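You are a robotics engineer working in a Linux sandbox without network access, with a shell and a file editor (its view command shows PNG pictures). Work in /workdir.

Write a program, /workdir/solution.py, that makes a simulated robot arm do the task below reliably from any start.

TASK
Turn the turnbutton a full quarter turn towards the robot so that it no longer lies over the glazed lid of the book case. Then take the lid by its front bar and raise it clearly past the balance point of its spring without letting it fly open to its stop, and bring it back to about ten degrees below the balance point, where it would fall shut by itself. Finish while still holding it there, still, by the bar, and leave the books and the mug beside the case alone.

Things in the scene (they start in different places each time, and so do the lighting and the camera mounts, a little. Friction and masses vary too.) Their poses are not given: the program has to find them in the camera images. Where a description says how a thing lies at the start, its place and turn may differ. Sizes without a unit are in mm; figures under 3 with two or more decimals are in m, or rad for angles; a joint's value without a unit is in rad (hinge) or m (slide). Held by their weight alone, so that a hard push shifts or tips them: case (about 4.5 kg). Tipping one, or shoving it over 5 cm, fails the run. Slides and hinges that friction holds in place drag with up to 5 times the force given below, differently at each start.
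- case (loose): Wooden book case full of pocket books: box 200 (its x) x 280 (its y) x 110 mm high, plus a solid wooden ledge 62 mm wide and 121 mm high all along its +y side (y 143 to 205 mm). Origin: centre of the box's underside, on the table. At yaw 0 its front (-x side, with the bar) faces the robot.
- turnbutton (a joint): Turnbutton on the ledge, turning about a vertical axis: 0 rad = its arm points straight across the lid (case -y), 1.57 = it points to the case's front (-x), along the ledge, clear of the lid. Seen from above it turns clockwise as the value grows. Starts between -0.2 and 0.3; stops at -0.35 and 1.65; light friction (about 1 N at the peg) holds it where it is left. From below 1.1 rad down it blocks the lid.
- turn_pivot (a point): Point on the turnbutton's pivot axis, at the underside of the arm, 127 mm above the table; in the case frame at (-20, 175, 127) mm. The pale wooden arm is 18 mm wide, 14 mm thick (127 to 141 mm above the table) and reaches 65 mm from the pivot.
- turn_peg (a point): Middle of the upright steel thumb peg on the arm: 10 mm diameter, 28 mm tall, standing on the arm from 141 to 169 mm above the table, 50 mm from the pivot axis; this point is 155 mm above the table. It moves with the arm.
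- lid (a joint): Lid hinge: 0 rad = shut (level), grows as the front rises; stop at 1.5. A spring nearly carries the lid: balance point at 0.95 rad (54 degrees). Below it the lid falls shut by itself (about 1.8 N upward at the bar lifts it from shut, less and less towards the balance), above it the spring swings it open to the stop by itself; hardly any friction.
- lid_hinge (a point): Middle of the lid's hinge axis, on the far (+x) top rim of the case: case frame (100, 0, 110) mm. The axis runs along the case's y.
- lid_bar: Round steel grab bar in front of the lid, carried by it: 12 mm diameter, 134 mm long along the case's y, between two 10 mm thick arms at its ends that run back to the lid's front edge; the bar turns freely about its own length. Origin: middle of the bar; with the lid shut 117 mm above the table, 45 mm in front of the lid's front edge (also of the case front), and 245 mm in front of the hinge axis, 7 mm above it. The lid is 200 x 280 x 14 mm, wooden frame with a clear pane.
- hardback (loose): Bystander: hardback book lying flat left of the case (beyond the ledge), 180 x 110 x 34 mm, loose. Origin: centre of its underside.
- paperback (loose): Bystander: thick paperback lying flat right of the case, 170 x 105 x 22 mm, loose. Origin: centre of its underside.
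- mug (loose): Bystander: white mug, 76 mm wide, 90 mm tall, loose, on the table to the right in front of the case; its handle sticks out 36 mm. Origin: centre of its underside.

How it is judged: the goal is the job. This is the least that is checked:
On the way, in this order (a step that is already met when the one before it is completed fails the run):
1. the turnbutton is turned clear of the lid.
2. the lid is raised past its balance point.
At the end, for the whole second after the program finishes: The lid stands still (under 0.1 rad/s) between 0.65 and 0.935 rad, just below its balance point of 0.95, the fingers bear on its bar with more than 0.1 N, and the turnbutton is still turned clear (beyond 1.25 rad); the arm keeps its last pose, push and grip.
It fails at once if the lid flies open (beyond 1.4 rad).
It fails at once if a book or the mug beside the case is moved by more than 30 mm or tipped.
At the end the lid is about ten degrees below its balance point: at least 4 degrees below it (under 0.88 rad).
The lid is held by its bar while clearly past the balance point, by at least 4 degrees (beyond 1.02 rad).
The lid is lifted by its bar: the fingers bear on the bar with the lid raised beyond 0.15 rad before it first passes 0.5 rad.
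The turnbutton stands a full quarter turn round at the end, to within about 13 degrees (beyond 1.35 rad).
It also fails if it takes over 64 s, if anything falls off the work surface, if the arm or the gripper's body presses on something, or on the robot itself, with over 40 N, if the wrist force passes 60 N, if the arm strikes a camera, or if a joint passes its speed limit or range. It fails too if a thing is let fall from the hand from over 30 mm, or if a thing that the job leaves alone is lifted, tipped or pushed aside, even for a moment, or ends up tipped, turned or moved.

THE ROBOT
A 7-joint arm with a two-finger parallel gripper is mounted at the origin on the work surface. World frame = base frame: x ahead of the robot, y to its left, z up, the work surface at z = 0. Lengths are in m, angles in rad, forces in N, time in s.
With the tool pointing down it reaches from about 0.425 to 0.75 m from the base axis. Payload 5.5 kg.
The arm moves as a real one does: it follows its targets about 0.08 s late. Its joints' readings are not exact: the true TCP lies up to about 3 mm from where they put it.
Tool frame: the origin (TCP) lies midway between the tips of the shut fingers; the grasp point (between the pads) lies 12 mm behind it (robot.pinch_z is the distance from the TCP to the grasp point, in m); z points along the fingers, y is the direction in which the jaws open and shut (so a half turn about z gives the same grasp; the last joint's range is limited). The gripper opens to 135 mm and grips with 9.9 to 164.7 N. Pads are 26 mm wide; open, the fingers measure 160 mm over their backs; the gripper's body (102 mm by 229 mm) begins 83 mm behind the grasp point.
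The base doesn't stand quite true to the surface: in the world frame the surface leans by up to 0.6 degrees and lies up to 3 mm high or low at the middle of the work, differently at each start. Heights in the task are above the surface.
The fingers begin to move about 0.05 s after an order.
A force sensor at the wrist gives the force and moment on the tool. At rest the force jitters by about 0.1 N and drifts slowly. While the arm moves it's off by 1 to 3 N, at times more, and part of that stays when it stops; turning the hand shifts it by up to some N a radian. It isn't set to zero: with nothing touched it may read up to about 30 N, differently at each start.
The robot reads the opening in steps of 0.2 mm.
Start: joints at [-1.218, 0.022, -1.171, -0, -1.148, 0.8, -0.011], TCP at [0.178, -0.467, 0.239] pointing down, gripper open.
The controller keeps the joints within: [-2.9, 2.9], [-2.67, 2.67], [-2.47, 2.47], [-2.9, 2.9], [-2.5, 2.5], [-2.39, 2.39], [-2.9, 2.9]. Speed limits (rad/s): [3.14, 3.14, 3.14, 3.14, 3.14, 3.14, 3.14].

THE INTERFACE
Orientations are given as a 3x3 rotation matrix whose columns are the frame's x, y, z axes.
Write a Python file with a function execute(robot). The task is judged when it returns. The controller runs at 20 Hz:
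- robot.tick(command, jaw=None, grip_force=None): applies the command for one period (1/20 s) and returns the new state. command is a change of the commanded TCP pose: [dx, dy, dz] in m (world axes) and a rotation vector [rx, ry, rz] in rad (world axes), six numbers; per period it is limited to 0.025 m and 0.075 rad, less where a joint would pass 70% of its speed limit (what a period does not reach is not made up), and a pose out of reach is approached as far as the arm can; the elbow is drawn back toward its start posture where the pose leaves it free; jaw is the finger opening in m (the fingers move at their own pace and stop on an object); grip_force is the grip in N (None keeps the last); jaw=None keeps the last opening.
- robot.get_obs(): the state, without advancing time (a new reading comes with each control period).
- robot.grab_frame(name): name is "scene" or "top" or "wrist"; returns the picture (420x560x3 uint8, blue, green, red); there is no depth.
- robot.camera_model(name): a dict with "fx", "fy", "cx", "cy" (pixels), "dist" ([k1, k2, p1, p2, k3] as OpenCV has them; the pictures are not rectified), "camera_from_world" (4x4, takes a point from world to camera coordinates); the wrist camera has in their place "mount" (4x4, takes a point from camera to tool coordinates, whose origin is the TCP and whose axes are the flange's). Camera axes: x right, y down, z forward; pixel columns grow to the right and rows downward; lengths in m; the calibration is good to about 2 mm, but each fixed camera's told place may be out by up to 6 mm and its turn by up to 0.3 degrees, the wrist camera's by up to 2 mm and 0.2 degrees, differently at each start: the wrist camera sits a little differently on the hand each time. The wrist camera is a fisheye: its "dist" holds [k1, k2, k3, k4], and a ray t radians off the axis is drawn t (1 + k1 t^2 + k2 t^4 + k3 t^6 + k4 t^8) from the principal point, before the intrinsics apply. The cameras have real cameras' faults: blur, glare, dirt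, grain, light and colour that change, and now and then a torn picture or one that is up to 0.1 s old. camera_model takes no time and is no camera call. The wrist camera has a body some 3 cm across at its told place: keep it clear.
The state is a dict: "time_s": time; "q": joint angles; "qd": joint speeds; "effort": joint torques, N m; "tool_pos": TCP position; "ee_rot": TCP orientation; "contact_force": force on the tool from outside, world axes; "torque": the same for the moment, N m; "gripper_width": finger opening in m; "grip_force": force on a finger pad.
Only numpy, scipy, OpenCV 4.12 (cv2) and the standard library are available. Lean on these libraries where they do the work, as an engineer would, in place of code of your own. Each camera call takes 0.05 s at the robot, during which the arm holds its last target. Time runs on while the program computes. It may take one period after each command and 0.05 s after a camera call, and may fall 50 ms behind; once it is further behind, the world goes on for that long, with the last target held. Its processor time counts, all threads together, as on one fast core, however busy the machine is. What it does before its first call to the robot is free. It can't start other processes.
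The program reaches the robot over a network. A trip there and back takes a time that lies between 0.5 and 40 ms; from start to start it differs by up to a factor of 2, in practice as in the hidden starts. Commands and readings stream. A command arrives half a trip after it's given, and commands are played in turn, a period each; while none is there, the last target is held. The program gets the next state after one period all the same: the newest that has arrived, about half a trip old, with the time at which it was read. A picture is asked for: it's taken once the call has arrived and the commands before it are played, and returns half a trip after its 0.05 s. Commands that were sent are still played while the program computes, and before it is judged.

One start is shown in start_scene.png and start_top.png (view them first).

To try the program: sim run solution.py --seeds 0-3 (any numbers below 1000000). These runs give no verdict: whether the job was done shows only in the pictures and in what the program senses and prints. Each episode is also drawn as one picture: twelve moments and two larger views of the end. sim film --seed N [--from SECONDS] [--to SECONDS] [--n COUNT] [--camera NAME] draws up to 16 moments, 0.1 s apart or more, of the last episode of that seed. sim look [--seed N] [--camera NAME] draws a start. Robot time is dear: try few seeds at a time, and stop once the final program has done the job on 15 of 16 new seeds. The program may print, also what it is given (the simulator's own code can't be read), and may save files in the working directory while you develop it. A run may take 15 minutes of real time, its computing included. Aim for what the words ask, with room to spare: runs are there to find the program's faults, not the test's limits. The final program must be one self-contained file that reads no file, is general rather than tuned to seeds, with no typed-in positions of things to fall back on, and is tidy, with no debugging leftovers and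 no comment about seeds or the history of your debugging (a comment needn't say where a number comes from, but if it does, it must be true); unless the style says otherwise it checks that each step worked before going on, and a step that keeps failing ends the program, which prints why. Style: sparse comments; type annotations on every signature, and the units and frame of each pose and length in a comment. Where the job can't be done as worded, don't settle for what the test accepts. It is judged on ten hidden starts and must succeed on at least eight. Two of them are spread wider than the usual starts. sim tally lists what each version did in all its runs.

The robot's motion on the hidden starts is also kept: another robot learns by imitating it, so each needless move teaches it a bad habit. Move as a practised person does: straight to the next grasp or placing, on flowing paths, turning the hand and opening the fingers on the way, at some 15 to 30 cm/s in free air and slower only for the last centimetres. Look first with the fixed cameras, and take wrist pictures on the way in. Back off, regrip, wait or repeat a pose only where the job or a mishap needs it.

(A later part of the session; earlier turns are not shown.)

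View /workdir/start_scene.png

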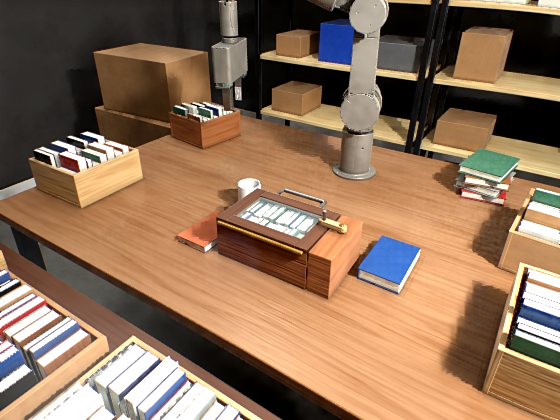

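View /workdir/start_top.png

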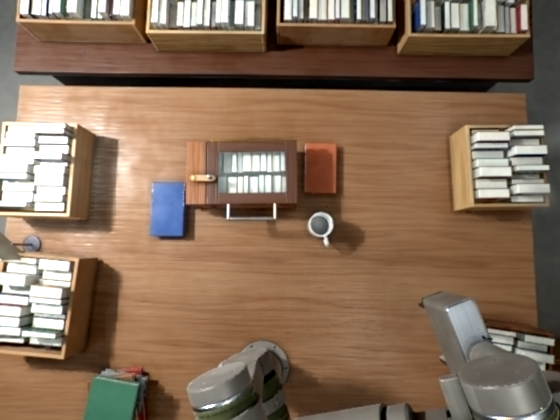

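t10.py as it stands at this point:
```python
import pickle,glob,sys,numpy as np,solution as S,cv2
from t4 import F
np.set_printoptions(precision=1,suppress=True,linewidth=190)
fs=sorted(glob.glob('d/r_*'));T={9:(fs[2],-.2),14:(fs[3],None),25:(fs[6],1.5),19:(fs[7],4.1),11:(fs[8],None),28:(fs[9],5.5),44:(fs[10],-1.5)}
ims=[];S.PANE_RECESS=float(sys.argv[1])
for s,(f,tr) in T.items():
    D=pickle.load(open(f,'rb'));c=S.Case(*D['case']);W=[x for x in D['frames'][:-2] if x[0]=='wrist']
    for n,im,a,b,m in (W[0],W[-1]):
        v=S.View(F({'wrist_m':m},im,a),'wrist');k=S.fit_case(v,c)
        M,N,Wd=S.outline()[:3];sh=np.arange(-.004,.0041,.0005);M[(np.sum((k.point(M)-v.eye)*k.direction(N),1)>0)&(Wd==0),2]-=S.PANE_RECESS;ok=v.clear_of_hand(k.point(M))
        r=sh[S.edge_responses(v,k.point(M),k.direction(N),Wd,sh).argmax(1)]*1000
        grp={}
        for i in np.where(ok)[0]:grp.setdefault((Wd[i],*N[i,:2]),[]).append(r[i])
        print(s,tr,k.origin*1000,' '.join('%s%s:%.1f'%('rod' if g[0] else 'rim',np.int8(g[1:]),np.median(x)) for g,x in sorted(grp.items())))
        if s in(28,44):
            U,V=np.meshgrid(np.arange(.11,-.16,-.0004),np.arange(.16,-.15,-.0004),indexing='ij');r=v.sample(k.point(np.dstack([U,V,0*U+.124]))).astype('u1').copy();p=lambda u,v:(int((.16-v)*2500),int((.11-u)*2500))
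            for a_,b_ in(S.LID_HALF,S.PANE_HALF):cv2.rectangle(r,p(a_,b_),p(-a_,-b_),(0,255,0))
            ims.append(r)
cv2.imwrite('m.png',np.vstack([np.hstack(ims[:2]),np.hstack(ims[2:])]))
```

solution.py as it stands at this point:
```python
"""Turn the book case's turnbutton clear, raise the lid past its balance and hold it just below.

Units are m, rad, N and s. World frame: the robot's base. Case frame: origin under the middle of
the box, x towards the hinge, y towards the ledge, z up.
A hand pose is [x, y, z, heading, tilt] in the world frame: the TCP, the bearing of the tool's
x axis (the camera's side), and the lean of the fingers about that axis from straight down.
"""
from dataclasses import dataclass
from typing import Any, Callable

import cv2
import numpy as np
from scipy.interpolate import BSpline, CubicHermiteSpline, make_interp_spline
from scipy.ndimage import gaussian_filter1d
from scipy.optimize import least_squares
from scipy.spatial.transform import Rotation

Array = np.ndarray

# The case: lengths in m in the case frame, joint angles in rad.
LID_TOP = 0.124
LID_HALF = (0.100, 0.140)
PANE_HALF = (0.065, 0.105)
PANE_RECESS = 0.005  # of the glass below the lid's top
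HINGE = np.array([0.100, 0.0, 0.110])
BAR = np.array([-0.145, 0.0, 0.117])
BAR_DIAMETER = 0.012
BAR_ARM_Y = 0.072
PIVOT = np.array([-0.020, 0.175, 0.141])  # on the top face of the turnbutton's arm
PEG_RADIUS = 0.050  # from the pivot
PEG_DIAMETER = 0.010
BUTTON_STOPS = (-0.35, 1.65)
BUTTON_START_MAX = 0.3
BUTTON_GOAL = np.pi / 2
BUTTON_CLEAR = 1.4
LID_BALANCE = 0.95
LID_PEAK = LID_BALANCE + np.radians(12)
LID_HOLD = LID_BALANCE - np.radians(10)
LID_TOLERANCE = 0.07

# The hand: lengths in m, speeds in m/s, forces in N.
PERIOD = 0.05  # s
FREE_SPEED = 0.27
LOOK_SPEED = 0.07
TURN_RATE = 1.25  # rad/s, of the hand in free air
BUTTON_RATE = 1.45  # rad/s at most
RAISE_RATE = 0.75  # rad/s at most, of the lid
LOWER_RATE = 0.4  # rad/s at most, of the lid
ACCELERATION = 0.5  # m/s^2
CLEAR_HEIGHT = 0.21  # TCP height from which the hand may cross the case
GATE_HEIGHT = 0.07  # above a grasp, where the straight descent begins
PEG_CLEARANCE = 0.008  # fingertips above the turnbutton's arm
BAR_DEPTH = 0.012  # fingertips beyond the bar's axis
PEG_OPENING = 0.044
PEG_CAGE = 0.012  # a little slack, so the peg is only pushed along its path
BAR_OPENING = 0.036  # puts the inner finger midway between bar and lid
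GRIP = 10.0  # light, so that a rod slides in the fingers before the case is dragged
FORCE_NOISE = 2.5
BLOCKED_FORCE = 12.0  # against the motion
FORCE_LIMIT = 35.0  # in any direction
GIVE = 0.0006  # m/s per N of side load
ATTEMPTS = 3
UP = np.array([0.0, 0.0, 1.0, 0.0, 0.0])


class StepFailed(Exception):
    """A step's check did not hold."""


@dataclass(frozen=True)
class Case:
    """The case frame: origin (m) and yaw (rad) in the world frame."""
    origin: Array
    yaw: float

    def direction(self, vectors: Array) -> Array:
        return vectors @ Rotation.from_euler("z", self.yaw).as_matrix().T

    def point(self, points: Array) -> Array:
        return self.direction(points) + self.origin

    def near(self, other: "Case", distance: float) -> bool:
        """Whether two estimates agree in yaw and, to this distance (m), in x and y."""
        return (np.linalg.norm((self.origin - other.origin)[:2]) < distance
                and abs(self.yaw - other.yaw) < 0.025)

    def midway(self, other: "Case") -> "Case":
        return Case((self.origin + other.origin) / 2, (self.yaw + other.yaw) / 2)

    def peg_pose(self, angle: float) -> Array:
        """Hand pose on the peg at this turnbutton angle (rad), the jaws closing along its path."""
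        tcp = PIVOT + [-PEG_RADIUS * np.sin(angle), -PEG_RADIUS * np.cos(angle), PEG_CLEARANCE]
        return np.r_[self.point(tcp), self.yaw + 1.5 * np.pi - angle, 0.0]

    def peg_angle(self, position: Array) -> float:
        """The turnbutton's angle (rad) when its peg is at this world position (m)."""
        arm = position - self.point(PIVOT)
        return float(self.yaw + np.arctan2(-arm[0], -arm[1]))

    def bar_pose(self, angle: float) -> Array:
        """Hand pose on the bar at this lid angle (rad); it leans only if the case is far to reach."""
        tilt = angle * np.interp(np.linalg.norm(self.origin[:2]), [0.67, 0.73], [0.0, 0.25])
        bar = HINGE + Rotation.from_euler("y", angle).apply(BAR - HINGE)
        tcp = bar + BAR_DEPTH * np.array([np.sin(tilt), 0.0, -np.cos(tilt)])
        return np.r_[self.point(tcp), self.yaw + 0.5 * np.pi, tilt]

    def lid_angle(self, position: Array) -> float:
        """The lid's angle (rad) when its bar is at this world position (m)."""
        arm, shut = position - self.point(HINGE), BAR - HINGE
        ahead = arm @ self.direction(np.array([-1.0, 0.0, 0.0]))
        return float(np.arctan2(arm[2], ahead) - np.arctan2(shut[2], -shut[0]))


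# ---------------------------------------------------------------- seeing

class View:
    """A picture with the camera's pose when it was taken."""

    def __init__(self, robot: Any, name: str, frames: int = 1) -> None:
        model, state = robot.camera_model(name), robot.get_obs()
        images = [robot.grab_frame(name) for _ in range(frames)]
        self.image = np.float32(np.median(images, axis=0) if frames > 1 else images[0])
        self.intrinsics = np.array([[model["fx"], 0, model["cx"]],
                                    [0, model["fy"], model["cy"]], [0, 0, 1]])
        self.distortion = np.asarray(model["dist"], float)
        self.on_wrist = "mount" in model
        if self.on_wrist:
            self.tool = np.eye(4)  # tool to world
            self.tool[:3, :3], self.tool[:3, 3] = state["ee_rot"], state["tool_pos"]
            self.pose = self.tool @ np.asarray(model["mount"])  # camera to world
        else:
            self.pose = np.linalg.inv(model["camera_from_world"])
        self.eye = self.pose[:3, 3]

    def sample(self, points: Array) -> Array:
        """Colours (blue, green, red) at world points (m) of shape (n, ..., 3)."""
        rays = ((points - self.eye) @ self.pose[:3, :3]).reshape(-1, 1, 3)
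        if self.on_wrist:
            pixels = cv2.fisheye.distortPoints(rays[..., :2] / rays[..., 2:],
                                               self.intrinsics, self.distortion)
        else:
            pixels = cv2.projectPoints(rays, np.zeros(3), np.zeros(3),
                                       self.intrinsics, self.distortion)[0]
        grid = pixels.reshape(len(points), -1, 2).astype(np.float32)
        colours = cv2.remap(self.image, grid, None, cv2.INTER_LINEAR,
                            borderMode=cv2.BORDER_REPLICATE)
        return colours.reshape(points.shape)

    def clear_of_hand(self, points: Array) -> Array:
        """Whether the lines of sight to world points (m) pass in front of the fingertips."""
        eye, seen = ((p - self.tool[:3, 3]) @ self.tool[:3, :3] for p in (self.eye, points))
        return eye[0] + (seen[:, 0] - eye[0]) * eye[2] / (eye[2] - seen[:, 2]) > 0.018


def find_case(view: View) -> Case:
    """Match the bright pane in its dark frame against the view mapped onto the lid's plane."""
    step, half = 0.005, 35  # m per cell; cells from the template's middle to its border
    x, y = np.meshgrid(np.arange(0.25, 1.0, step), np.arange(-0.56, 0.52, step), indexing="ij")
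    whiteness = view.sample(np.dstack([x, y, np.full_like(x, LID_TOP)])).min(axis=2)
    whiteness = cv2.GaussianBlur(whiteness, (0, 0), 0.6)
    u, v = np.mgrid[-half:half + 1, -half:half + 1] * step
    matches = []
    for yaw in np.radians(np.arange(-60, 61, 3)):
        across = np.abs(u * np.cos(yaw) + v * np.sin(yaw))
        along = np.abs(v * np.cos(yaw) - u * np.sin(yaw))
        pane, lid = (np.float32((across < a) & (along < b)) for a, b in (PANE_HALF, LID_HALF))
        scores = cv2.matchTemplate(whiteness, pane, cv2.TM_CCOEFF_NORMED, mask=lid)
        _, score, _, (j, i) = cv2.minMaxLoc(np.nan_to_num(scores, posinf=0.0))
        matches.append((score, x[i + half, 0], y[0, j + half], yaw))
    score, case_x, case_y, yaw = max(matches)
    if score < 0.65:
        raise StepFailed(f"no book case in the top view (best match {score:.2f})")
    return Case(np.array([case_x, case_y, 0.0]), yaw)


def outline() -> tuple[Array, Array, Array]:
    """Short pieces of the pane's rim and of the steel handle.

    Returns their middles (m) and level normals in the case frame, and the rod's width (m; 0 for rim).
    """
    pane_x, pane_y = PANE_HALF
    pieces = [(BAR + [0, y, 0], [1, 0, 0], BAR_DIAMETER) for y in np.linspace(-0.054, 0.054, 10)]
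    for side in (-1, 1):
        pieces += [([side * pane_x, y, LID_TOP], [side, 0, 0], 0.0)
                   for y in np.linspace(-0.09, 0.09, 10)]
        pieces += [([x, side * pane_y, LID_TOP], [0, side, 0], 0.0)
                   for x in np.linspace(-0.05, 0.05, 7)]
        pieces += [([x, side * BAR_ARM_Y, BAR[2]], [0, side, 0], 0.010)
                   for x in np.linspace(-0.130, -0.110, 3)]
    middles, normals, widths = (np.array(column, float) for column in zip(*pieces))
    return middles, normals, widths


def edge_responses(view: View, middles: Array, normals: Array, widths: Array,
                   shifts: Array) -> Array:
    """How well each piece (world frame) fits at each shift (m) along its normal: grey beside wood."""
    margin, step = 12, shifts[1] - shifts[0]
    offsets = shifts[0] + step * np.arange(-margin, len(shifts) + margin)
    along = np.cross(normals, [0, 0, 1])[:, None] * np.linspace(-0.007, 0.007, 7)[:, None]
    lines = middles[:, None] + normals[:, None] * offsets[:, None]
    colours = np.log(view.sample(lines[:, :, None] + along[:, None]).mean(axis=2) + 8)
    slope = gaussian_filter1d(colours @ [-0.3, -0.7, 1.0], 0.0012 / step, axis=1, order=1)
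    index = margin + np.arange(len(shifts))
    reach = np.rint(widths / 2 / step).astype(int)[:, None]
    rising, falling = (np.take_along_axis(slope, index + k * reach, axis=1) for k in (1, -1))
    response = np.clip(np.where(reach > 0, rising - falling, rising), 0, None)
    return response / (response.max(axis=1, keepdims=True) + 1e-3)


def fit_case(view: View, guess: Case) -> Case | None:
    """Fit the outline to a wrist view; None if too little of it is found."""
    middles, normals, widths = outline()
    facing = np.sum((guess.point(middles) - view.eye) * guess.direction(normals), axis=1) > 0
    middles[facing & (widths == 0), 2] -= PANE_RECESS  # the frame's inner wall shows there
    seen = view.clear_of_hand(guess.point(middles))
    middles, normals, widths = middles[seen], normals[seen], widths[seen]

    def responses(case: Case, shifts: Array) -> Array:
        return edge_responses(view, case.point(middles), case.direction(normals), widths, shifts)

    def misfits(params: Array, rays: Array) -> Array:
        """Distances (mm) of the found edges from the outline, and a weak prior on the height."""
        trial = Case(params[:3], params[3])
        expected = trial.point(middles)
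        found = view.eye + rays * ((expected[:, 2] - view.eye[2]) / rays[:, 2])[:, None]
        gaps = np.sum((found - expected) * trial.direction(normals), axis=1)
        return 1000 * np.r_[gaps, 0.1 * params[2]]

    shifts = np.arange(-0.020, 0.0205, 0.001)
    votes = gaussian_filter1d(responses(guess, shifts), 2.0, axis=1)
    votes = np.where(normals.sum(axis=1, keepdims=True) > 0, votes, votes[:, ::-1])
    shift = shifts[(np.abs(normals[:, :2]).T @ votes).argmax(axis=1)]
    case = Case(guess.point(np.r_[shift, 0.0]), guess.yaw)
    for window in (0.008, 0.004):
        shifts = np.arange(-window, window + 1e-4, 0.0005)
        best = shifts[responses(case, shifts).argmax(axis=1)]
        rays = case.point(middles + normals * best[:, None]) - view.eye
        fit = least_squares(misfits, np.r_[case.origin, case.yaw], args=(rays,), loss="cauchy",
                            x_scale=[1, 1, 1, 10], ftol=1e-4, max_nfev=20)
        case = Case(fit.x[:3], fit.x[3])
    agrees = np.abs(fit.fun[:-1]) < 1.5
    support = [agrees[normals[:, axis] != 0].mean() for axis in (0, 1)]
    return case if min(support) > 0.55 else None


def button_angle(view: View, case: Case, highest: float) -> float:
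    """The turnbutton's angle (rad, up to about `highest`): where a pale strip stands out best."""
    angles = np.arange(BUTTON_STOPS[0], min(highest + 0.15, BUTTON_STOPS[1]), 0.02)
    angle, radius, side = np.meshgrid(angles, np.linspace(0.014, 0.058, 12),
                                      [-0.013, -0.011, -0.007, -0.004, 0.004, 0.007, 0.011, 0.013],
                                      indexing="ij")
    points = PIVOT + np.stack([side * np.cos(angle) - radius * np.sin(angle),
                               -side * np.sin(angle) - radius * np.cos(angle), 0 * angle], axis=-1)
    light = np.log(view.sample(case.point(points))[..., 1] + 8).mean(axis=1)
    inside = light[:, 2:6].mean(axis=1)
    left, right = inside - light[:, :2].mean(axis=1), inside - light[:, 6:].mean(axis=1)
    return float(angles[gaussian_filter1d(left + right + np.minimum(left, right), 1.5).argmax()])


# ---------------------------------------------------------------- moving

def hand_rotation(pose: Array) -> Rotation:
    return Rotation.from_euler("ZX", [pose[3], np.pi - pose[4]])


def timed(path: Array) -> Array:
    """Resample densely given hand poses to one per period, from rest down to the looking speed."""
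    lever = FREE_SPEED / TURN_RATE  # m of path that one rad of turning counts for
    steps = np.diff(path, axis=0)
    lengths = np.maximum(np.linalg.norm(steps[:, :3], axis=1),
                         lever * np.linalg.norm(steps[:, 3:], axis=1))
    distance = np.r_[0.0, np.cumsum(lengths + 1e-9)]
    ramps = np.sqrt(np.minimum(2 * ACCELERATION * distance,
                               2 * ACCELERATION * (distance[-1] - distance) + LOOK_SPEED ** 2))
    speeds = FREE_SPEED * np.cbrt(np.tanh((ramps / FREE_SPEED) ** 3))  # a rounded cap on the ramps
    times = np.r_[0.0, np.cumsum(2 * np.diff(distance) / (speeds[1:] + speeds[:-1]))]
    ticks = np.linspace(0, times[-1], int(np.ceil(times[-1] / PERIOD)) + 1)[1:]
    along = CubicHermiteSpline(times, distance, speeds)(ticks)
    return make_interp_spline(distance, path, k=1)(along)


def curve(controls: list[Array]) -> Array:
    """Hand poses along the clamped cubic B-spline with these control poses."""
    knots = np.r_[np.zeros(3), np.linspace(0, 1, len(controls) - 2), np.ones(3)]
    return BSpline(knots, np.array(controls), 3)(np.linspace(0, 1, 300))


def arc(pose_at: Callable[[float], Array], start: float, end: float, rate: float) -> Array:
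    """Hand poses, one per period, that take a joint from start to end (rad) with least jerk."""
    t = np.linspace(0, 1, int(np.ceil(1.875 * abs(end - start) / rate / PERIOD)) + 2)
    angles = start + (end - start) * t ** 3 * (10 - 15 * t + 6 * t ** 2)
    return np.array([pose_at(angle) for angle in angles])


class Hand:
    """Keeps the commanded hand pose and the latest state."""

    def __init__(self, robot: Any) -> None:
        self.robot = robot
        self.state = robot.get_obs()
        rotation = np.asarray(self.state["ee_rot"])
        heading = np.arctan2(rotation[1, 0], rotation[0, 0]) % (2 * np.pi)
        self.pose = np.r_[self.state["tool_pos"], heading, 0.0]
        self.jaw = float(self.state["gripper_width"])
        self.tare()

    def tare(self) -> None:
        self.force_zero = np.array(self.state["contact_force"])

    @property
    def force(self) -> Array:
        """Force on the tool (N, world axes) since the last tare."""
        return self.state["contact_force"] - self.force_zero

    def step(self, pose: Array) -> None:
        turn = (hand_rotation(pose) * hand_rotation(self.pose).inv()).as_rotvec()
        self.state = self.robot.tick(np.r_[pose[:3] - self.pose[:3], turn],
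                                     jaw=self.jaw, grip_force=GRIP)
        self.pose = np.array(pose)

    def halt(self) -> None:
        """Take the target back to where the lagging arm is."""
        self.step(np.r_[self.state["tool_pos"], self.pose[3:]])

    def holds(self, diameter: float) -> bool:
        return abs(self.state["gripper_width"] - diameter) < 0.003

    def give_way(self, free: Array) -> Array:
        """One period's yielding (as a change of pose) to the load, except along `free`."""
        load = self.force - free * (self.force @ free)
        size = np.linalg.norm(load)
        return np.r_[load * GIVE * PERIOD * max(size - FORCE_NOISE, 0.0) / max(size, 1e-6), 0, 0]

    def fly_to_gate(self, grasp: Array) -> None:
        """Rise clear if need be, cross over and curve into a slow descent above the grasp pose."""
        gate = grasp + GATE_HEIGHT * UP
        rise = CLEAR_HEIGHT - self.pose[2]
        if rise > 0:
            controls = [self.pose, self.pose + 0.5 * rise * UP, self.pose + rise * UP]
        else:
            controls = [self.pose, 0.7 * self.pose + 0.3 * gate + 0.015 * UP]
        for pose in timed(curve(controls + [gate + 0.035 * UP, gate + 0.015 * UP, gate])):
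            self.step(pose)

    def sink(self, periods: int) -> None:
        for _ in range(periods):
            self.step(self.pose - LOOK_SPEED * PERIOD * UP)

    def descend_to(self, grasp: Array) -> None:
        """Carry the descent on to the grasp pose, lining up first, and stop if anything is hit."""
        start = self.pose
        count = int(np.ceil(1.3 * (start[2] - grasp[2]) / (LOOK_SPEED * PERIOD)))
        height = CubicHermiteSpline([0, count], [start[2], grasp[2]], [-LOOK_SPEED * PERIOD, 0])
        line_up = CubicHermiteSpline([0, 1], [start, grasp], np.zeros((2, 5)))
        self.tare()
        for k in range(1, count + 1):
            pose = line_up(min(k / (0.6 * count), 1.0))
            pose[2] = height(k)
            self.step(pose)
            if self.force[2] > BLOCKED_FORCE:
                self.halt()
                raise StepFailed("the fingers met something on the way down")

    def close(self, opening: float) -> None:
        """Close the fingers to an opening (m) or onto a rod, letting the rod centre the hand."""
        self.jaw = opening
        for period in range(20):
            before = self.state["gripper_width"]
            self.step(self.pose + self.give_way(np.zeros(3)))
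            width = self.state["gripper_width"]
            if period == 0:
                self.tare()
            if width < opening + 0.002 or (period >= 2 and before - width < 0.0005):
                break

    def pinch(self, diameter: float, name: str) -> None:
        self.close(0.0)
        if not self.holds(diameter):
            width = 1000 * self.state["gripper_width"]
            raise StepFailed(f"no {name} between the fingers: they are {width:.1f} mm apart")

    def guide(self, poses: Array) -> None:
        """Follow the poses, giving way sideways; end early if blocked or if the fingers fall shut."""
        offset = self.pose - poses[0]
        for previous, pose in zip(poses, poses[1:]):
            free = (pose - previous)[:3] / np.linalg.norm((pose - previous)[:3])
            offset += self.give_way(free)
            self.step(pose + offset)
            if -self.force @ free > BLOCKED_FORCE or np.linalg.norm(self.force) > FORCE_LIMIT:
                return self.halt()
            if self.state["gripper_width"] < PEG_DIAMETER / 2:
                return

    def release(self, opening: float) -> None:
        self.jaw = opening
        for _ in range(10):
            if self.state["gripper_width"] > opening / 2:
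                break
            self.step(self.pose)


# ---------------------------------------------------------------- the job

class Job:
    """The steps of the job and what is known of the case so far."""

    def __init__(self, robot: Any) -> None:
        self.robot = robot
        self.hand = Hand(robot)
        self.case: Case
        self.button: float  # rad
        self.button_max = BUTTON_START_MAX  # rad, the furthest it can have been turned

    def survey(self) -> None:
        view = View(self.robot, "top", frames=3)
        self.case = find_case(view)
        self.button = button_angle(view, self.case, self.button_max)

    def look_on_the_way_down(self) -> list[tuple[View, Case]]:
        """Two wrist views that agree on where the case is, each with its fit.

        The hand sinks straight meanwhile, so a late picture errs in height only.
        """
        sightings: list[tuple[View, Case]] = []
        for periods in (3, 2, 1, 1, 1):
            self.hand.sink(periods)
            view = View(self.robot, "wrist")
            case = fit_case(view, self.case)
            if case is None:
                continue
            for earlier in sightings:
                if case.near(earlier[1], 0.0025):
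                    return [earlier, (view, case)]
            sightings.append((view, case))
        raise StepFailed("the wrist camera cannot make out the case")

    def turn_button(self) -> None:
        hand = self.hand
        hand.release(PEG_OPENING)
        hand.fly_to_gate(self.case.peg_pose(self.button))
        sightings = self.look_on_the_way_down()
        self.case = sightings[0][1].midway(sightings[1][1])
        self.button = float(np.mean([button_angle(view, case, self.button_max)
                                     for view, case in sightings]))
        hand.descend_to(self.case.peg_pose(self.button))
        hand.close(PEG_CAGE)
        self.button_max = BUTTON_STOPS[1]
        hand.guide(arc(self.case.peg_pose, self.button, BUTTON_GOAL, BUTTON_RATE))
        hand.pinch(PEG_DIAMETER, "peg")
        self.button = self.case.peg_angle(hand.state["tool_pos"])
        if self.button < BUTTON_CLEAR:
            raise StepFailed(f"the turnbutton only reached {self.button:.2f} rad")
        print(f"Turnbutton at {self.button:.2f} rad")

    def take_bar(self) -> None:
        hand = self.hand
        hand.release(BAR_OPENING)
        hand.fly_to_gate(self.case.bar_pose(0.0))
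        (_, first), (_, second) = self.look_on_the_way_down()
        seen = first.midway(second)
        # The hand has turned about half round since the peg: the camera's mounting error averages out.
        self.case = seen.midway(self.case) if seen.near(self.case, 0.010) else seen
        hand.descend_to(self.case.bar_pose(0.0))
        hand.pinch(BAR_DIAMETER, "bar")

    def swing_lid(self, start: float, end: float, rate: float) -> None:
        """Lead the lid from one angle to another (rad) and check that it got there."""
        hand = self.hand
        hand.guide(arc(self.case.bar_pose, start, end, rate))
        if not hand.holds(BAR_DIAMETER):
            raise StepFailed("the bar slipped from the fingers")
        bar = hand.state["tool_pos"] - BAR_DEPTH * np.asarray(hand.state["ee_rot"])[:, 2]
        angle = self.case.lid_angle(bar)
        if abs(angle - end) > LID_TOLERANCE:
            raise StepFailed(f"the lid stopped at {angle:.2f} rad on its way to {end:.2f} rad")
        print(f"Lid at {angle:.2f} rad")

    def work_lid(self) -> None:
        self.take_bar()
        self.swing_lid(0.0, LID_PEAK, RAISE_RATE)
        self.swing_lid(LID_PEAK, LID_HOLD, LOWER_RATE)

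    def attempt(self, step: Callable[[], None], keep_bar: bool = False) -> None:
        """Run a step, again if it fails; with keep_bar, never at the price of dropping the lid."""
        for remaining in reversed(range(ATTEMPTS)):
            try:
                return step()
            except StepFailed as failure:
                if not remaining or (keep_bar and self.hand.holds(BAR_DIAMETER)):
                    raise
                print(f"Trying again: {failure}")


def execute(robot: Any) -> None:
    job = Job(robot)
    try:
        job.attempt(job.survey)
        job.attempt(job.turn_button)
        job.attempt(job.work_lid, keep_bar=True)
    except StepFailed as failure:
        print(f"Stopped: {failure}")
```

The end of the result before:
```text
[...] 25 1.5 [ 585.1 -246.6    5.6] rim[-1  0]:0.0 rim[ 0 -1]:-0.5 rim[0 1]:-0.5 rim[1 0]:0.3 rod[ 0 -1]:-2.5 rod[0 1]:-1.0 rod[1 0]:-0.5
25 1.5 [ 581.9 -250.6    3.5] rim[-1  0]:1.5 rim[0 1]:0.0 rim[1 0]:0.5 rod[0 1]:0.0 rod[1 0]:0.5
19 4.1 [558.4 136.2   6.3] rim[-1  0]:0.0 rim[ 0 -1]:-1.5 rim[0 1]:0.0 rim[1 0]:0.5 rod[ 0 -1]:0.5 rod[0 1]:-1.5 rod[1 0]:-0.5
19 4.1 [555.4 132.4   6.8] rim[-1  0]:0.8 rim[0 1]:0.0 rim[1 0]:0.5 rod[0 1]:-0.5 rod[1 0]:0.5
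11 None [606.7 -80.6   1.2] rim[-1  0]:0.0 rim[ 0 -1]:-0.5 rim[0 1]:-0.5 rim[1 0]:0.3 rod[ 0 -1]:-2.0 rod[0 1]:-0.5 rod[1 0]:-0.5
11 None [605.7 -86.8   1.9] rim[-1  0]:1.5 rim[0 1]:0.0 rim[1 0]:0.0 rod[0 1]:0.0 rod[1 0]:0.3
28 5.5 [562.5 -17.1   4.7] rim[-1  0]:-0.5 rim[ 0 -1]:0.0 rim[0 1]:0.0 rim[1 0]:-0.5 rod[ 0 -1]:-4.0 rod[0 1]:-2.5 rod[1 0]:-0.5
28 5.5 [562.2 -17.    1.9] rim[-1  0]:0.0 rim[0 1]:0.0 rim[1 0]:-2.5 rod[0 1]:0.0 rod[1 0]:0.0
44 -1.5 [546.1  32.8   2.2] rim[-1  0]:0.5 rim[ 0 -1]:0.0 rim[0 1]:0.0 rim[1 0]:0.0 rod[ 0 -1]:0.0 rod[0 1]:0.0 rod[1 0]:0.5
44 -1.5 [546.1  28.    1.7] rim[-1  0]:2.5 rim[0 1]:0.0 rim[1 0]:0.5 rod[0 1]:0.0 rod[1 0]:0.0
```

```bash
cd /workdir; sed -i 's/S.PANE_RECESS=float(sys.argv\[1\])/S.PANE_RECESS=float(sys.argv[1]);S.PANE_HALF=(.066,.106);S.BAR_ARM_Y=.0715/' t10.py; python3 t10.py 0.006
```

```text
9 -0.2 [621.3  -5.8  -0.9] rim[-1  0]:-0.5 rim[ 0 -1]:0.0 rim[0 1]:-0.5 rim[1 0]:0.0 rod[ 0 -1]:-0.5 rod[0 1]:-0.5 rod[1 0]:-0.8
9 -0.2 [624.9  -8.   -1.3] rim[-1  0]:0.0 rim[0 1]:0.0 rim[1 0]:0.0 rod[0 1]:0.5 rod[1 0]:0.0
14 None [653.4  22.6   2.4] rim[-1  0]:-0.5 rim[ 0 -1]:-1.0 rim[0 1]:-0.5 rim[1 0]:0.0 rod[ 0 -1]:1.0 rod[0 1]:0.0 rod[1 0]:-0.5
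14 None [655.9  18.7   1.4] rim[-1  0]:0.5 rim[0 1]:0.0 rim[1 0]:0.0 rod[0 1]:0.5 rod[1 0]:0.0
25 1.5 [ 585.8 -247.     1.1] rim[-1  0]:-0.5 rim[ 0 -1]:0.0 rim[0 1]:0.0 rim[1 0]:0.0 rod[ 0 -1]:0.0 rod[0 1]:0.5 rod[1 0]:-2.0
25 1.5 [ 581.9 -251.5    1. ] rim[-1  0]:0.0 rim[0 1]:0.0 rim[1 0]:0.0 rod[0 1]:0.0 rod[1 0]:0.0
19 4.1 [558.6 136.    1.9] rim[-1  0]:-0.5 rim[ 0 -1]:-1.0 rim[0 1]:0.0 rim[1 0]:0.0 rod[ 0 -1]:2.5 rod[0 1]:0.0 rod[1 0]:-2.5
19 4.1 [555.5 131.6   4.5] rim[-1  0]:-0.5 rim[0 1]:0.0 rim[1 0]:0.0 rod[0 1]:-0.5 rod[1 0]:0.0
11 None [607.1 -80.8  -2.7] rim[-1  0]:-0.5 rim[ 0 -1]:-0.5 rim[0 1]:-0.5 rim[1 0]:0.0 rod[ 0 -1]:0.0 rod[0 1]:0.5 rod[1 0]:-2.0
11 None [605.5 -87.6  -0.6] rim[-1  0]:0.0 rim[0 1]:0.0 rim[1 0]:0.0 rod[0 1]:0.0 rod[1 0]:0.0
28 5.5 [562.  -17.1   1.4] rim[-1  0]:-1.8 rim[ 0 -1]:-0.5 rim[0 1]:-0.5 rim[1 0]:0.0 rod[ 0 -1]:-1.5 rod[0 1]:-2.0 rod[1 0]:-1.0
28 5.5 [561.8 -17.4  -3.4] rim[-1  0]:-3.0 rim[0 1]:0.0 rim[1 0]:0.0 rod[0 1]:0.0 rod[1 0]:0.0
44 -1.5 [546.   32.6  -0.7] rim[-1  0]:-0.5 rim[ 0 -1]:0.0 rim[0 1]:-0.5 rim[1 0]:0.0 rod[ 0 -1]:1.5 rod[0 1]:1.0 rod[1 0]:0.0
44 -1.5 [546.4  27.1  -0.6] rim[-1  0]:0.5 rim[0 1]:0.0 rim[1 0]:0.5 rod[0 1]:0.5 rod[1 0]:0.0
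```

```bash
cd /workdir; python3 - <<'E'
s=open('solution.py').read()
def rep(a,b):
    global s
    assert s.count(a)==1,a
    s=s.replace(a,b)
rep("PEG_CLEARANCE = 0.008","PEG_CLEARANCE = 0.010")
rep("BAR_DEPTH = 0.012","BAR_DEPTH = 0.013")
a=s.index('    def look_on_the_way_down');b=s.index('    def turn_button')
s=s[:a]+'''    def look_on_the_way_down(self) -> tuple[Case, list[View]]:
        """The case as two agreeing wrist views show it, and those views.

        The hand sinks straight meanwhile, so a late picture only makes the case seem too low.
        """
        sightings: list[tuple[Case, View]] = []
        for periods in (3, 2, 1, 1, 1):
            self.hand.sink(periods)
            view = View(self.robot, "wrist")
            case = fit_case(view, self.case)
            if case is None:
                continue
            for other, other_view in sightings:
                if case.near(other, 0.0025):
                    agreed = case.midway(other)
                    agreed.origin[2] = max(case.origin[2], other.origin[2])
                    return agreed, [other_view, view]
            sightings.append((case, view))
        raise StepFailed("the wrist camera cannot make out the case")

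'''+s[b:]
rep('''        sightings = self.look_on_the_way_down()
        self.case = sightings[0][1].midway(sightings[1][1])
        self.button = float(np.mean([button_angle(view, case, self.button_max)
                                     for view, case in sightings]))
''','''        self.case, views = self.look_on_the_way_down()
        self.button = float(np.mean([button_angle(v, self.case, self.button_max) for v in views]))
''')
rep('''        (_, first), (_, second) = self.look_on_the_way_down()
        seen = first.midway(second)
        # The hand has turned about half round since the peg: the camera's mounting error averages out.
''','''        seen, _ = self.look_on_the_way_down()
        # The hand has turned half round since the last look, so the camera's offset averages out.
''')
rep('''        hand.pinch(PEG_DIAMETER, "peg")
        self.button = self.case.peg_angle(hand.state["tool_pos"])
''','''        hand.pinch(PEG_DIAMETER, "peg")  # proves that the peg came along
        self.button = self.case.peg_angle(hand.state["tool_pos"])
''')
open('solution.py','w').write(s)
E
cat solution.py; awk 'length>100{print FILENAME": "FNR}' solution.py
```

```text
"""Turn the book case's turnbutton clear, raise the lid past its balance and hold it just below.

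Units are m, rad, N and s. World frame: the robot's base. Case frame: origin under the middle of
the box, x towards the hinge, y towards the ledge, z up.
A hand pose is [x, y, z, heading, tilt] in the world frame: the TCP, the bearing of the tool's
x axis (the camera's side), and the lean of the fingers about that axis from straight down.
"""
from dataclasses import dataclass
from typing import Any, Callable

import cv2
import numpy as np
from scipy.interpolate import BSpline, CubicHermiteSpline, make_interp_spline
from scipy.ndimage import gaussian_filter1d
from scipy.optimize import least_squares
from scipy.spatial.transform import Rotation

Array = np.ndarray

# The case: lengths in m in the case frame, joint angles in rad.
LID_TOP = 0.124
LID_HALF = (0.100, 0.140)
PANE_HALF = (0.065, 0.105)
PANE_RECESS = 0.005  # of the glass below the lid's top
HINGE = np.array([0.100, 0.0, 0.110])
BAR = np.array([-0.145, 0.0, 0.117])
BAR_DIAMETER = 0.012
BAR_ARM_Y = 0.072
PIVOT = np.array([-0.020, 0.175, 0.141])  # on the top face of the turnbutton's arm
PEG_RADIUS = 0.050  # from the pivot
PEG_DIAMETER = 0.010
BUTTON_STOPS = (-0.35, 1.65)
BUTTON_START_MAX = 0.3
BUTTON_GOAL = np.pi / 2
BUTTON_CLEAR = 1.4
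LID_BALANCE = 0.95
LID_PEAK = LID_BALANCE + np.radians(12)
LID_HOLD = LID_BALANCE - np.radians(10)
LID_TOLERANCE = 0.07

# The hand: lengths in m, speeds in m/s, forces in N.
PERIOD = 0.05  # s
FREE_SPEED = 0.27
LOOK_SPEED = 0.07
TURN_RATE = 1.25  # rad/s, of the hand in free air
BUTTON_RATE = 1.45  # rad/s at most
RAISE_RATE = 0.75  # rad/s at most, of the lid
LOWER_RATE = 0.4  # rad/s at most, of the lid
ACCELERATION = 0.5  # m/s^2
CLEAR_HEIGHT = 0.21  # TCP height from which the hand may cross the case
GATE_HEIGHT = 0.07  # above a grasp, where the straight descent begins
PEG_CLEARANCE = 0.010  # fingertips above the turnbutton's arm
BAR_DEPTH = 0.013  # fingertips beyond the bar's axis
PEG_OPENING = 0.044
PEG_CAGE = 0.012  # a little slack, so the peg is only pushed along its path
BAR_OPENING = 0.036  # puts the inner finger midway between bar and lid
GRIP = 10.0  # light, so that a rod slides in the fingers before the case is dragged
FORCE_NOISE = 2.5
BLOCKED_FORCE = 12.0  # against the motion
FORCE_LIMIT = 35.0  # in any direction
GIVE = 0.0006  # m/s per N of side load
ATTEMPTS = 3
UP = np.array([0.0, 0.0, 1.0, 0.0, 0.0])


class StepFailed(Exception):
    """A step's check did not hold."""


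@dataclass(frozen=True)
class Case:
    """The case frame: origin (m) and yaw (rad) in the world frame."""
    origin: Array
    yaw: float

    def direction(self, vectors: Array) -> Array:
        return vectors @ Rotation.from_euler("z", self.yaw).as_matrix().T

    def point(self, points: Array) -> Array:
        return self.direction(points) + self.origin

    def near(self, other: "Case", distance: float) -> bool:
        """Whether two estimates agree in yaw and, to this distance (m), in x and y."""
        return (np.linalg.norm((self.origin - other.origin)[:2]) < distance
                and abs(self.yaw - other.yaw) < 0.025)

    def midway(self, other: "Case") -> "Case":
        return Case((self.origin + other.origin) / 2, (self.yaw + other.yaw) / 2)

    def peg_pose(self, angle: float) -> Array:
        """Hand pose on the peg at this turnbutton angle (rad), the jaws closing along its path."""
        tcp = PIVOT + [-PEG_RADIUS * np.sin(angle), -PEG_RADIUS * np.cos(angle), PEG_CLEARANCE]
        return np.r_[self.point(tcp), self.yaw + 1.5 * np.pi - angle, 0.0]

    def peg_angle(self, position: Array) -> float:
        """The turnbutton's angle (rad) when its peg is at this world position (m)."""
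        arm = position - self.point(PIVOT)
        return float(self.yaw + np.arctan2(-arm[0], -arm[1]))

    def bar_pose(self, angle: float) -> Array:
        """Hand pose on the bar at this lid angle (rad); it leans only if the case is far to reach."""
        tilt = angle * np.interp(np.linalg.norm(self.origin[:2]), [0.67, 0.73], [0.0, 0.25])
        bar = HINGE + Rotation.from_euler("y", angle).apply(BAR - HINGE)
        tcp = bar + BAR_DEPTH * np.array([np.sin(tilt), 0.0, -np.cos(tilt)])
        return np.r_[self.point(tcp), self.yaw + 0.5 * np.pi, tilt]

    def lid_angle(self, position: Array) -> float:
        """The lid's angle (rad) when its bar is at this world position (m)."""
        arm, shut = position - self.point(HINGE), BAR - HINGE
        ahead = arm @ self.direction(np.array([-1.0, 0.0, 0.0]))
        return float(np.arctan2(arm[2], ahead) - np.arctan2(shut[2], -shut[0]))


# ---------------------------------------------------------------- seeing

class View:
    """A picture with the camera's pose when it was taken."""

    def __init__(self, robot: Any, name: str, frames: int = 1) -> None:
        model, state = robot.camera_model(name), robot.get_obs()
        images = [robot.grab_frame(name) for _ in range(frames)]
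        self.image = np.float32(np.median(images, axis=0) if frames > 1 else images[0])
        self.intrinsics = np.array([[model["fx"], 0, model["cx"]],
                                    [0, model["fy"], model["cy"]], [0, 0, 1]])
        self.distortion = np.asarray(model["dist"], float)
        self.on_wrist = "mount" in model
        if self.on_wrist:
            self.tool = np.eye(4)  # tool to world
            self.tool[:3, :3], self.tool[:3, 3] = state["ee_rot"], state["tool_pos"]
            self.pose = self.tool @ np.asarray(model["mount"])  # camera to world
        else:
            self.pose = np.linalg.inv(model["camera_from_world"])
        self.eye = self.pose[:3, 3]

    def sample(self, points: Array) -> Array:
        """Colours (blue, green, red) at world points (m) of shape (n, ..., 3)."""
        rays = ((points - self.eye) @ self.pose[:3, :3]).reshape(-1, 1, 3)
        if self.on_wrist:
            pixels = cv2.fisheye.distortPoints(rays[..., :2] / rays[..., 2:],
                                               self.intrinsics, self.distortion)
        else:
            pixels = cv2.projectPoints(rays, np.zeros(3), np.zeros(3),
                                       self.intrinsics, self.distortion)[0]
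        grid = pixels.reshape(len(points), -1, 2).astype(np.float32)
        colours = cv2.remap(self.image, grid, None, cv2.INTER_LINEAR,
                            borderMode=cv2.BORDER_REPLICATE)
        return colours.reshape(points.shape)

    def clear_of_hand(self, points: Array) -> Array:
        """Whether the lines of sight to world points (m) pass in front of the fingertips."""
        eye, seen = ((p - self.tool[:3, 3]) @ self.tool[:3, :3] for p in (self.eye, points))
        return eye[0] + (seen[:, 0] - eye[0]) * eye[2] / (eye[2] - seen[:, 2]) > 0.018


def find_case(view: View) -> Case:
    """Match the bright pane in its dark frame against the view mapped onto the lid's plane."""
    step, half = 0.005, 35  # m per cell; cells from the template's middle to its border
    x, y = np.meshgrid(np.arange(0.25, 1.0, step), np.arange(-0.56, 0.52, step), indexing="ij")
    whiteness = view.sample(np.dstack([x, y, np.full_like(x, LID_TOP)])).min(axis=2)
    whiteness = cv2.GaussianBlur(whiteness, (0, 0), 0.6)
    u, v = np.mgrid[-half:half + 1, -half:half + 1] * step
    matches = []
    for yaw in np.radians(np.arange(-60, 61, 3)):
        across = np.abs(u * np.cos(yaw) + v * np.sin(yaw))
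        along = np.abs(v * np.cos(yaw) - u * np.sin(yaw))
        pane, lid = (np.float32((across < a) & (along < b)) for a, b in (PANE_HALF, LID_HALF))
        scores = cv2.matchTemplate(whiteness, pane, cv2.TM_CCOEFF_NORMED, mask=lid)
        _, score, _, (j, i) = cv2.minMaxLoc(np.nan_to_num(scores, posinf=0.0))
        matches.append((score, x[i + half, 0], y[0, j + half], yaw))
    score, case_x, case_y, yaw = max(matches)
    if score < 0.65:
        raise StepFailed(f"no book case in the top view (best match {score:.2f})")
    return Case(np.array([case_x, case_y, 0.0]), yaw)


def outline() -> tuple[Array, Array, Array]:
    """Short pieces of the pane's rim and of the steel handle.

    Returns their middles (m) and level normals in the case frame, and the rod's width (m; 0 for rim).
    """
    pane_x, pane_y = PANE_HALF
    pieces = [(BAR + [0, y, 0], [1, 0, 0], BAR_DIAMETER) for y in np.linspace(-0.054, 0.054, 10)]
    for side in (-1, 1):
        pieces += [([side * pane_x, y, LID_TOP], [side, 0, 0], 0.0)
                   for y in np.linspace(-0.09, 0.09, 10)]
        pieces += [([x, side * pane_y, LID_TOP], [0, side, 0], 0.0)
                   for x in np.linspace(-0.05, 0.05, 7)]
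        pieces += [([x, side * BAR_ARM_Y, BAR[2]], [0, side, 0], 0.010)
                   for x in np.linspace(-0.130, -0.110, 3)]
    middles, normals, widths = (np.array(column, float) for column in zip(*pieces))
    return middles, normals, widths


def edge_responses(view: View, middles: Array, normals: Array, widths: Array,
                   shifts: Array) -> Array:
    """How well each piece (world frame) fits at each shift (m) along its normal: grey beside wood."""
    margin, step = 12, shifts[1] - shifts[0]
    offsets = shifts[0] + step * np.arange(-margin, len(shifts) + margin)
    along = np.cross(normals, [0, 0, 1])[:, None] * np.linspace(-0.007, 0.007, 7)[:, None]
    lines = middles[:, None] + normals[:, None] * offsets[:, None]
    colours = np.log(view.sample(lines[:, :, None] + along[:, None]).mean(axis=2) + 8)
    slope = gaussian_filter1d(colours @ [-0.3, -0.7, 1.0], 0.0012 / step, axis=1, order=1)
    index = margin + np.arange(len(shifts))
    reach = np.rint(widths / 2 / step).astype(int)[:, None]
    rising, falling = (np.take_along_axis(slope, index + k * reach, axis=1) for k in (1, -1))
    response = np.clip(np.where(reach > 0, rising - falling, rising), 0, None)
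    return response / (response.max(axis=1, keepdims=True) + 1e-3)


def fit_case(view: View, guess: Case) -> Case | None:
    """Fit the outline to a wrist view; None if too little of it is found."""
    middles, normals, widths = outline()
    facing = np.sum((guess.point(middles) - view.eye) * guess.direction(normals), axis=1) > 0
    middles[facing & (widths == 0), 2] -= PANE_RECESS  # the frame's inner wall shows there
    seen = view.clear_of_hand(guess.point(middles))
    middles, normals, widths = middles[seen], normals[seen], widths[seen]

    def responses(case: Case, shifts: Array) -> Array:
        return edge_responses(view, case.point(middles), case.direction(normals), widths, shifts)

    def misfits(params: Array, rays: Array) -> Array:
        """Distances (mm) of the found edges from the outline, and a weak prior on the height."""
        trial = Case(params[:3], params[3])
        expected = trial.point(middles)
        found = view.eye + rays * ((expected[:, 2] - view.eye[2]) / rays[:, 2])[:, None]
        gaps = np.sum((found - expected) * trial.direction(normals), axis=1)
        return 1000 * np.r_[gaps, 0.1 * params[2]]

    shifts = np.arange(-0.020, 0.0205, 0.001)
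    votes = gaussian_filter1d(responses(guess, shifts), 2.0, axis=1)
    votes = np.where(normals.sum(axis=1, keepdims=True) > 0, votes, votes[:, ::-1])
    shift = shifts[(np.abs(normals[:, :2]).T @ votes).argmax(axis=1)]
    case = Case(guess.point(np.r_[shift, 0.0]), guess.yaw)
    for window in (0.008, 0.004):
        shifts = np.arange(-window, window + 1e-4, 0.0005)
        best = shifts[responses(case, shifts).argmax(axis=1)]
        rays = case.point(middles + normals * best[:, None]) - view.eye
        fit = least_squares(misfits, np.r_[case.origin, case.yaw], args=(rays,), loss="cauchy",
                            x_scale=[1, 1, 1, 10], ftol=1e-4, max_nfev=20)
        case = Case(fit.x[:3], fit.x[3])
    agrees = np.abs(fit.fun[:-1]) < 1.5
    support = [agrees[normals[:, axis] != 0].mean() for axis in (0, 1)]
    return case if min(support) > 0.55 else None


def button_angle(view: View, case: Case, highest: float) -> float:
    """The turnbutton's angle (rad, up to about `highest`): where a pale strip stands out best."""
    angles = np.arange(BUTTON_STOPS[0], min(highest + 0.15, BUTTON_STOPS[1]), 0.02)
    angle, radius, side = np.meshgrid(angles, np.linspace(0.014, 0.058, 12),
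                                      [-0.013, -0.011, -0.007, -0.004, 0.004, 0.007, 0.011, 0.013],
                                      indexing="ij")
    points = PIVOT + np.stack([side * np.cos(angle) - radius * np.sin(angle),
                               -side * np.sin(angle) - radius * np.cos(angle), 0 * angle], axis=-1)
    light = np.log(view.sample(case.point(points))[..., 1] + 8).mean(axis=1)
    inside = light[:, 2:6].mean(axis=1)
    left, right = inside - light[:, :2].mean(axis=1), inside - light[:, 6:].mean(axis=1)
    return float(angles[gaussian_filter1d(left + right + np.minimum(left, right), 1.5).argmax()])


# ---------------------------------------------------------------- moving

def hand_rotation(pose: Array) -> Rotation:
    return Rotation.from_euler("ZX", [pose[3], np.pi - pose[4]])


def timed(path: Array) -> Array:
    """Resample densely given hand poses to one per period, from rest down to the looking speed."""
    lever = FREE_SPEED / TURN_RATE  # m of path that one rad of turning counts for
    steps = np.diff(path, axis=0)
    lengths = np.maximum(np.linalg.norm(steps[:, :3], axis=1),
                         lever * np.linalg.norm(steps[:, 3:], axis=1))
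    distance = np.r_[0.0, np.cumsum(lengths + 1e-9)]
    ramps = np.sqrt(np.minimum(2 * ACCELERATION * distance,
                               2 * ACCELERATION * (distance[-1] - distance) + LOOK_SPEED ** 2))
    speeds = FREE_SPEED * np.cbrt(np.tanh((ramps / FREE_SPEED) ** 3))  # a rounded cap on the ramps
    times = np.r_[0.0, np.cumsum(2 * np.diff(distance) / (speeds[1:] + speeds[:-1]))]
    ticks = np.linspace(0, times[-1], int(np.ceil(times[-1] / PERIOD)) + 1)[1:]
    along = CubicHermiteSpline(times, distance, speeds)(ticks)
    return make_interp_spline(distance, path, k=1)(along)


def curve(controls: list[Array]) -> Array:
    """Hand poses along the clamped cubic B-spline with these control poses."""
    knots = np.r_[np.zeros(3), np.linspace(0, 1, len(controls) - 2), np.ones(3)]
    return BSpline(knots, np.array(controls), 3)(np.linspace(0, 1, 300))


def arc(pose_at: Callable[[float], Array], start: float, end: float, rate: float) -> Array:
    """Hand poses, one per period, that take a joint from start to end (rad) with least jerk."""
    t = np.linspace(0, 1, int(np.ceil(1.875 * abs(end - start) / rate / PERIOD)) + 2)
    angles = start + (end - start) * t ** 3 * (10 - 15 * t + 6 * t ** 2)
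    return np.array([pose_at(angle) for angle in angles])


class Hand:
    """Keeps the commanded hand pose and the latest state."""

    def __init__(self, robot: Any) -> None:
        self.robot = robot
        self.state = robot.get_obs()
        rotation = np.asarray(self.state["ee_rot"])
        heading = np.arctan2(rotation[1, 0], rotation[0, 0]) % (2 * np.pi)
        self.pose = np.r_[self.state["tool_pos"], heading, 0.0]
        self.jaw = float(self.state["gripper_width"])
        self.tare()

    def tare(self) -> None:
        self.force_zero = np.array(self.state["contact_force"])

    @property
    def force(self) -> Array:
        """Force on the tool (N, world axes) since the last tare."""
        return self.state["contact_force"] - self.force_zero

    def step(self, pose: Array) -> None:
        turn = (hand_rotation(pose) * hand_rotation(self.pose).inv()).as_rotvec()
        self.state = self.robot.tick(np.r_[pose[:3] - self.pose[:3], turn],
                                     jaw=self.jaw, grip_force=GRIP)
        self.pose = np.array(pose)

    def halt(self) -> None:
        """Take the target back to where the lagging arm is."""
        self.step(np.r_[self.state["tool_pos"], self.pose[3:]])

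    def holds(self, diameter: float) -> bool:
        return abs(self.state["gripper_width"] - diameter) < 0.003

    def give_way(self, free: Array) -> Array:
        """One period's yielding (as a change of pose) to the load, except along `free`."""
        load = self.force - free * (self.force @ free)
        size = np.linalg.norm(load)
        return np.r_[load * GIVE * PERIOD * max(size - FORCE_NOISE, 0.0) / max(size, 1e-6), 0, 0]

    def fly_to_gate(self, grasp: Array) -> None:
        """Rise clear if need be, cross over and curve into a slow descent above the grasp pose."""
        gate = grasp + GATE_HEIGHT * UP
        rise = CLEAR_HEIGHT - self.pose[2]
        if rise > 0:
            controls = [self.pose, self.pose + 0.5 * rise * UP, self.pose + rise * UP]
        else:
            controls = [self.pose, 0.7 * self.pose + 0.3 * gate + 0.015 * UP]
        for pose in timed(curve(controls + [gate + 0.035 * UP, gate + 0.015 * UP, gate])):
            self.step(pose)

    def sink(self, periods: int) -> None:
        for _ in range(periods):
            self.step(self.pose - LOOK_SPEED * PERIOD * UP)

    def descend_to(self, grasp: Array) -> None:
        """Carry the descent on to the grasp pose, lining up first, and stop if anything is hit."""
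        start = self.pose
        count = int(np.ceil(1.3 * (start[2] - grasp[2]) / (LOOK_SPEED * PERIOD)))
        height = CubicHermiteSpline([0, count], [start[2], grasp[2]], [-LOOK_SPEED * PERIOD, 0])
        line_up = CubicHermiteSpline([0, 1], [start, grasp], np.zeros((2, 5)))
        self.tare()
        for k in range(1, count + 1):
            pose = line_up(min(k / (0.6 * count), 1.0))
            pose[2] = height(k)
            self.step(pose)
            if self.force[2] > BLOCKED_FORCE:
                self.halt()
                raise StepFailed("the fingers met something on the way down")

    def close(self, opening: float) -> None:
        """Close the fingers to an opening (m) or onto a rod, letting the rod centre the hand."""
        self.jaw = opening
        for period in range(20):
            before = self.state["gripper_width"]
            self.step(self.pose + self.give_way(np.zeros(3)))
            width = self.state["gripper_width"]
            if period == 0:
                self.tare()
            if width < opening + 0.002 or (period >= 2 and before - width < 0.0005):
                break

    def pinch(self, diameter: float, name: str) -> None:
        self.close(0.0)
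        if not self.holds(diameter):
            width = 1000 * self.state["gripper_width"]
            raise StepFailed(f"no {name} between the fingers: they are {width:.1f} mm apart")

    def guide(self, poses: Array) -> None:
        """Follow the poses, giving way sideways; end early if blocked or if the fingers fall shut."""
        offset = self.pose - poses[0]
        for previous, pose in zip(poses, poses[1:]):
            free = (pose - previous)[:3] / np.linalg.norm((pose - previous)[:3])
            offset += self.give_way(free)
            self.step(pose + offset)
            if -self.force @ free > BLOCKED_FORCE or np.linalg.norm(self.force) > FORCE_LIMIT:
                return self.halt()
            if self.state["gripper_width"] < PEG_DIAMETER / 2:
                return

    def release(self, opening: float) -> None:
        self.jaw = opening
        for _ in range(10):
            if self.state["gripper_width"] > opening / 2:
                break
            self.step(self.pose)


# ---------------------------------------------------------------- the job

class Job:
    """The steps of the job and what is known of the case so far."""

    def __init__(self, robot: Any) -> None:
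        self.robot = robot
        self.hand = Hand(robot)
        self.case: Case
        self.button: float  # rad
        self.button_max = BUTTON_START_MAX  # rad, the furthest it can have been turned

    def survey(self) -> None:
        view = View(self.robot, "top", frames=3)
        self.case = find_case(view)
        self.button = button_angle(view, self.case, self.button_max)

    def look_on_the_way_down(self) -> tuple[Case, list[View]]:
        """The case as two agreeing wrist views show it, and those views.

        The hand sinks straight meanwhile, so a late picture only makes the case seem too low.
        """
        sightings: list[tuple[Case, View]] = []
        for periods in (3, 2, 1, 1, 1):
            self.hand.sink(periods)
            view = View(self.robot, "wrist")
            case = fit_case(view, self.case)
            if case is None:
                continue
            for other, other_view in sightings:
                if case.near(other, 0.0025):
                    agreed = case.midway(other)
                    agreed.origin[2] = max(case.origin[2], other.origin[2])
                    return agreed, [other_view, view]
            sightings.append((case, view))
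        raise StepFailed("the wrist camera cannot make out the case")

    def turn_button(self) -> None:
        hand = self.hand
        hand.release(PEG_OPENING)
        hand.fly_to_gate(self.case.peg_pose(self.button))
        self.case, views = self.look_on_the_way_down()
        self.button = float(np.mean([button_angle(v, self.case, self.button_max) for v in views]))
        hand.descend_to(self.case.peg_pose(self.button))
        hand.close(PEG_CAGE)
        self.button_max = BUTTON_STOPS[1]
        hand.guide(arc(self.case.peg_pose, self.button, BUTTON_GOAL, BUTTON_RATE))
        hand.pinch(PEG_DIAMETER, "peg")  # proves that the peg came along
        self.button = self.case.peg_angle(hand.state["tool_pos"])
        if self.button < BUTTON_CLEAR:
            raise StepFailed(f"the turnbutton only reached {self.button:.2f} rad")
        print(f"Turnbutton at {self.button:.2f} rad")

    def take_bar(self) -> None:
        hand = self.hand
        hand.release(BAR_OPENING)
        hand.fly_to_gate(self.case.bar_pose(0.0))
        seen, _ = self.look_on_the_way_down()
        # The hand has turned half round since the last look, so the camera's offset averages out.
        self.case = seen.midway(self.case) if seen.near(self.case, 0.010) else seen
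        hand.descend_to(self.case.bar_pose(0.0))
        hand.pinch(BAR_DIAMETER, "bar")

    def swing_lid(self, start: float, end: float, rate: float) -> None:
        """Lead the lid from one angle to another (rad) and check that it got there."""
        hand = self.hand
        hand.guide(arc(self.case.bar_pose, start, end, rate))
        if not hand.holds(BAR_DIAMETER):
            raise StepFailed("the bar slipped from the fingers")
        bar = hand.state["tool_pos"] - BAR_DEPTH * np.asarray(hand.state["ee_rot"])[:, 2]
        angle = self.case.lid_angle(bar)
        if abs(angle - end) > LID_TOLERANCE:
            raise StepFailed(f"the lid stopped at {angle:.2f} rad on its way to {end:.2f} rad")
        print(f"Lid at {angle:.2f} rad")

    def work_lid(self) -> None:
        self.take_bar()
        self.swing_lid(0.0, LID_PEAK, RAISE_RATE)
        self.swing_lid(LID_PEAK, LID_HOLD, LOWER_RATE)

    def attempt(self, step: Callable[[], None], keep_bar: bool = False) -> None:
        """Run a step, again if it fails; with keep_bar, never at the price of dropping the lid."""
        for remaining in reversed(range(ATTEMPTS)):
            try:
                return step()
            except StepFailed as failure:
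                if not remaining or (keep_bar and self.hand.holds(BAR_DIAMETER)):
                    raise
                print(f"Trying again: {failure}")


def execute(robot: Any) -> None:
    job = Job(robot)
    try:
        job.attempt(job.survey)
        job.attempt(job.turn_button)
        job.attempt(job.work_lid, keep_bar=True)
    except StepFailed as failure:
        print(f"Stopped: {failure}")
solution.py: 101
solution.py: 179
solution.py: 196
solution.py: 383
```

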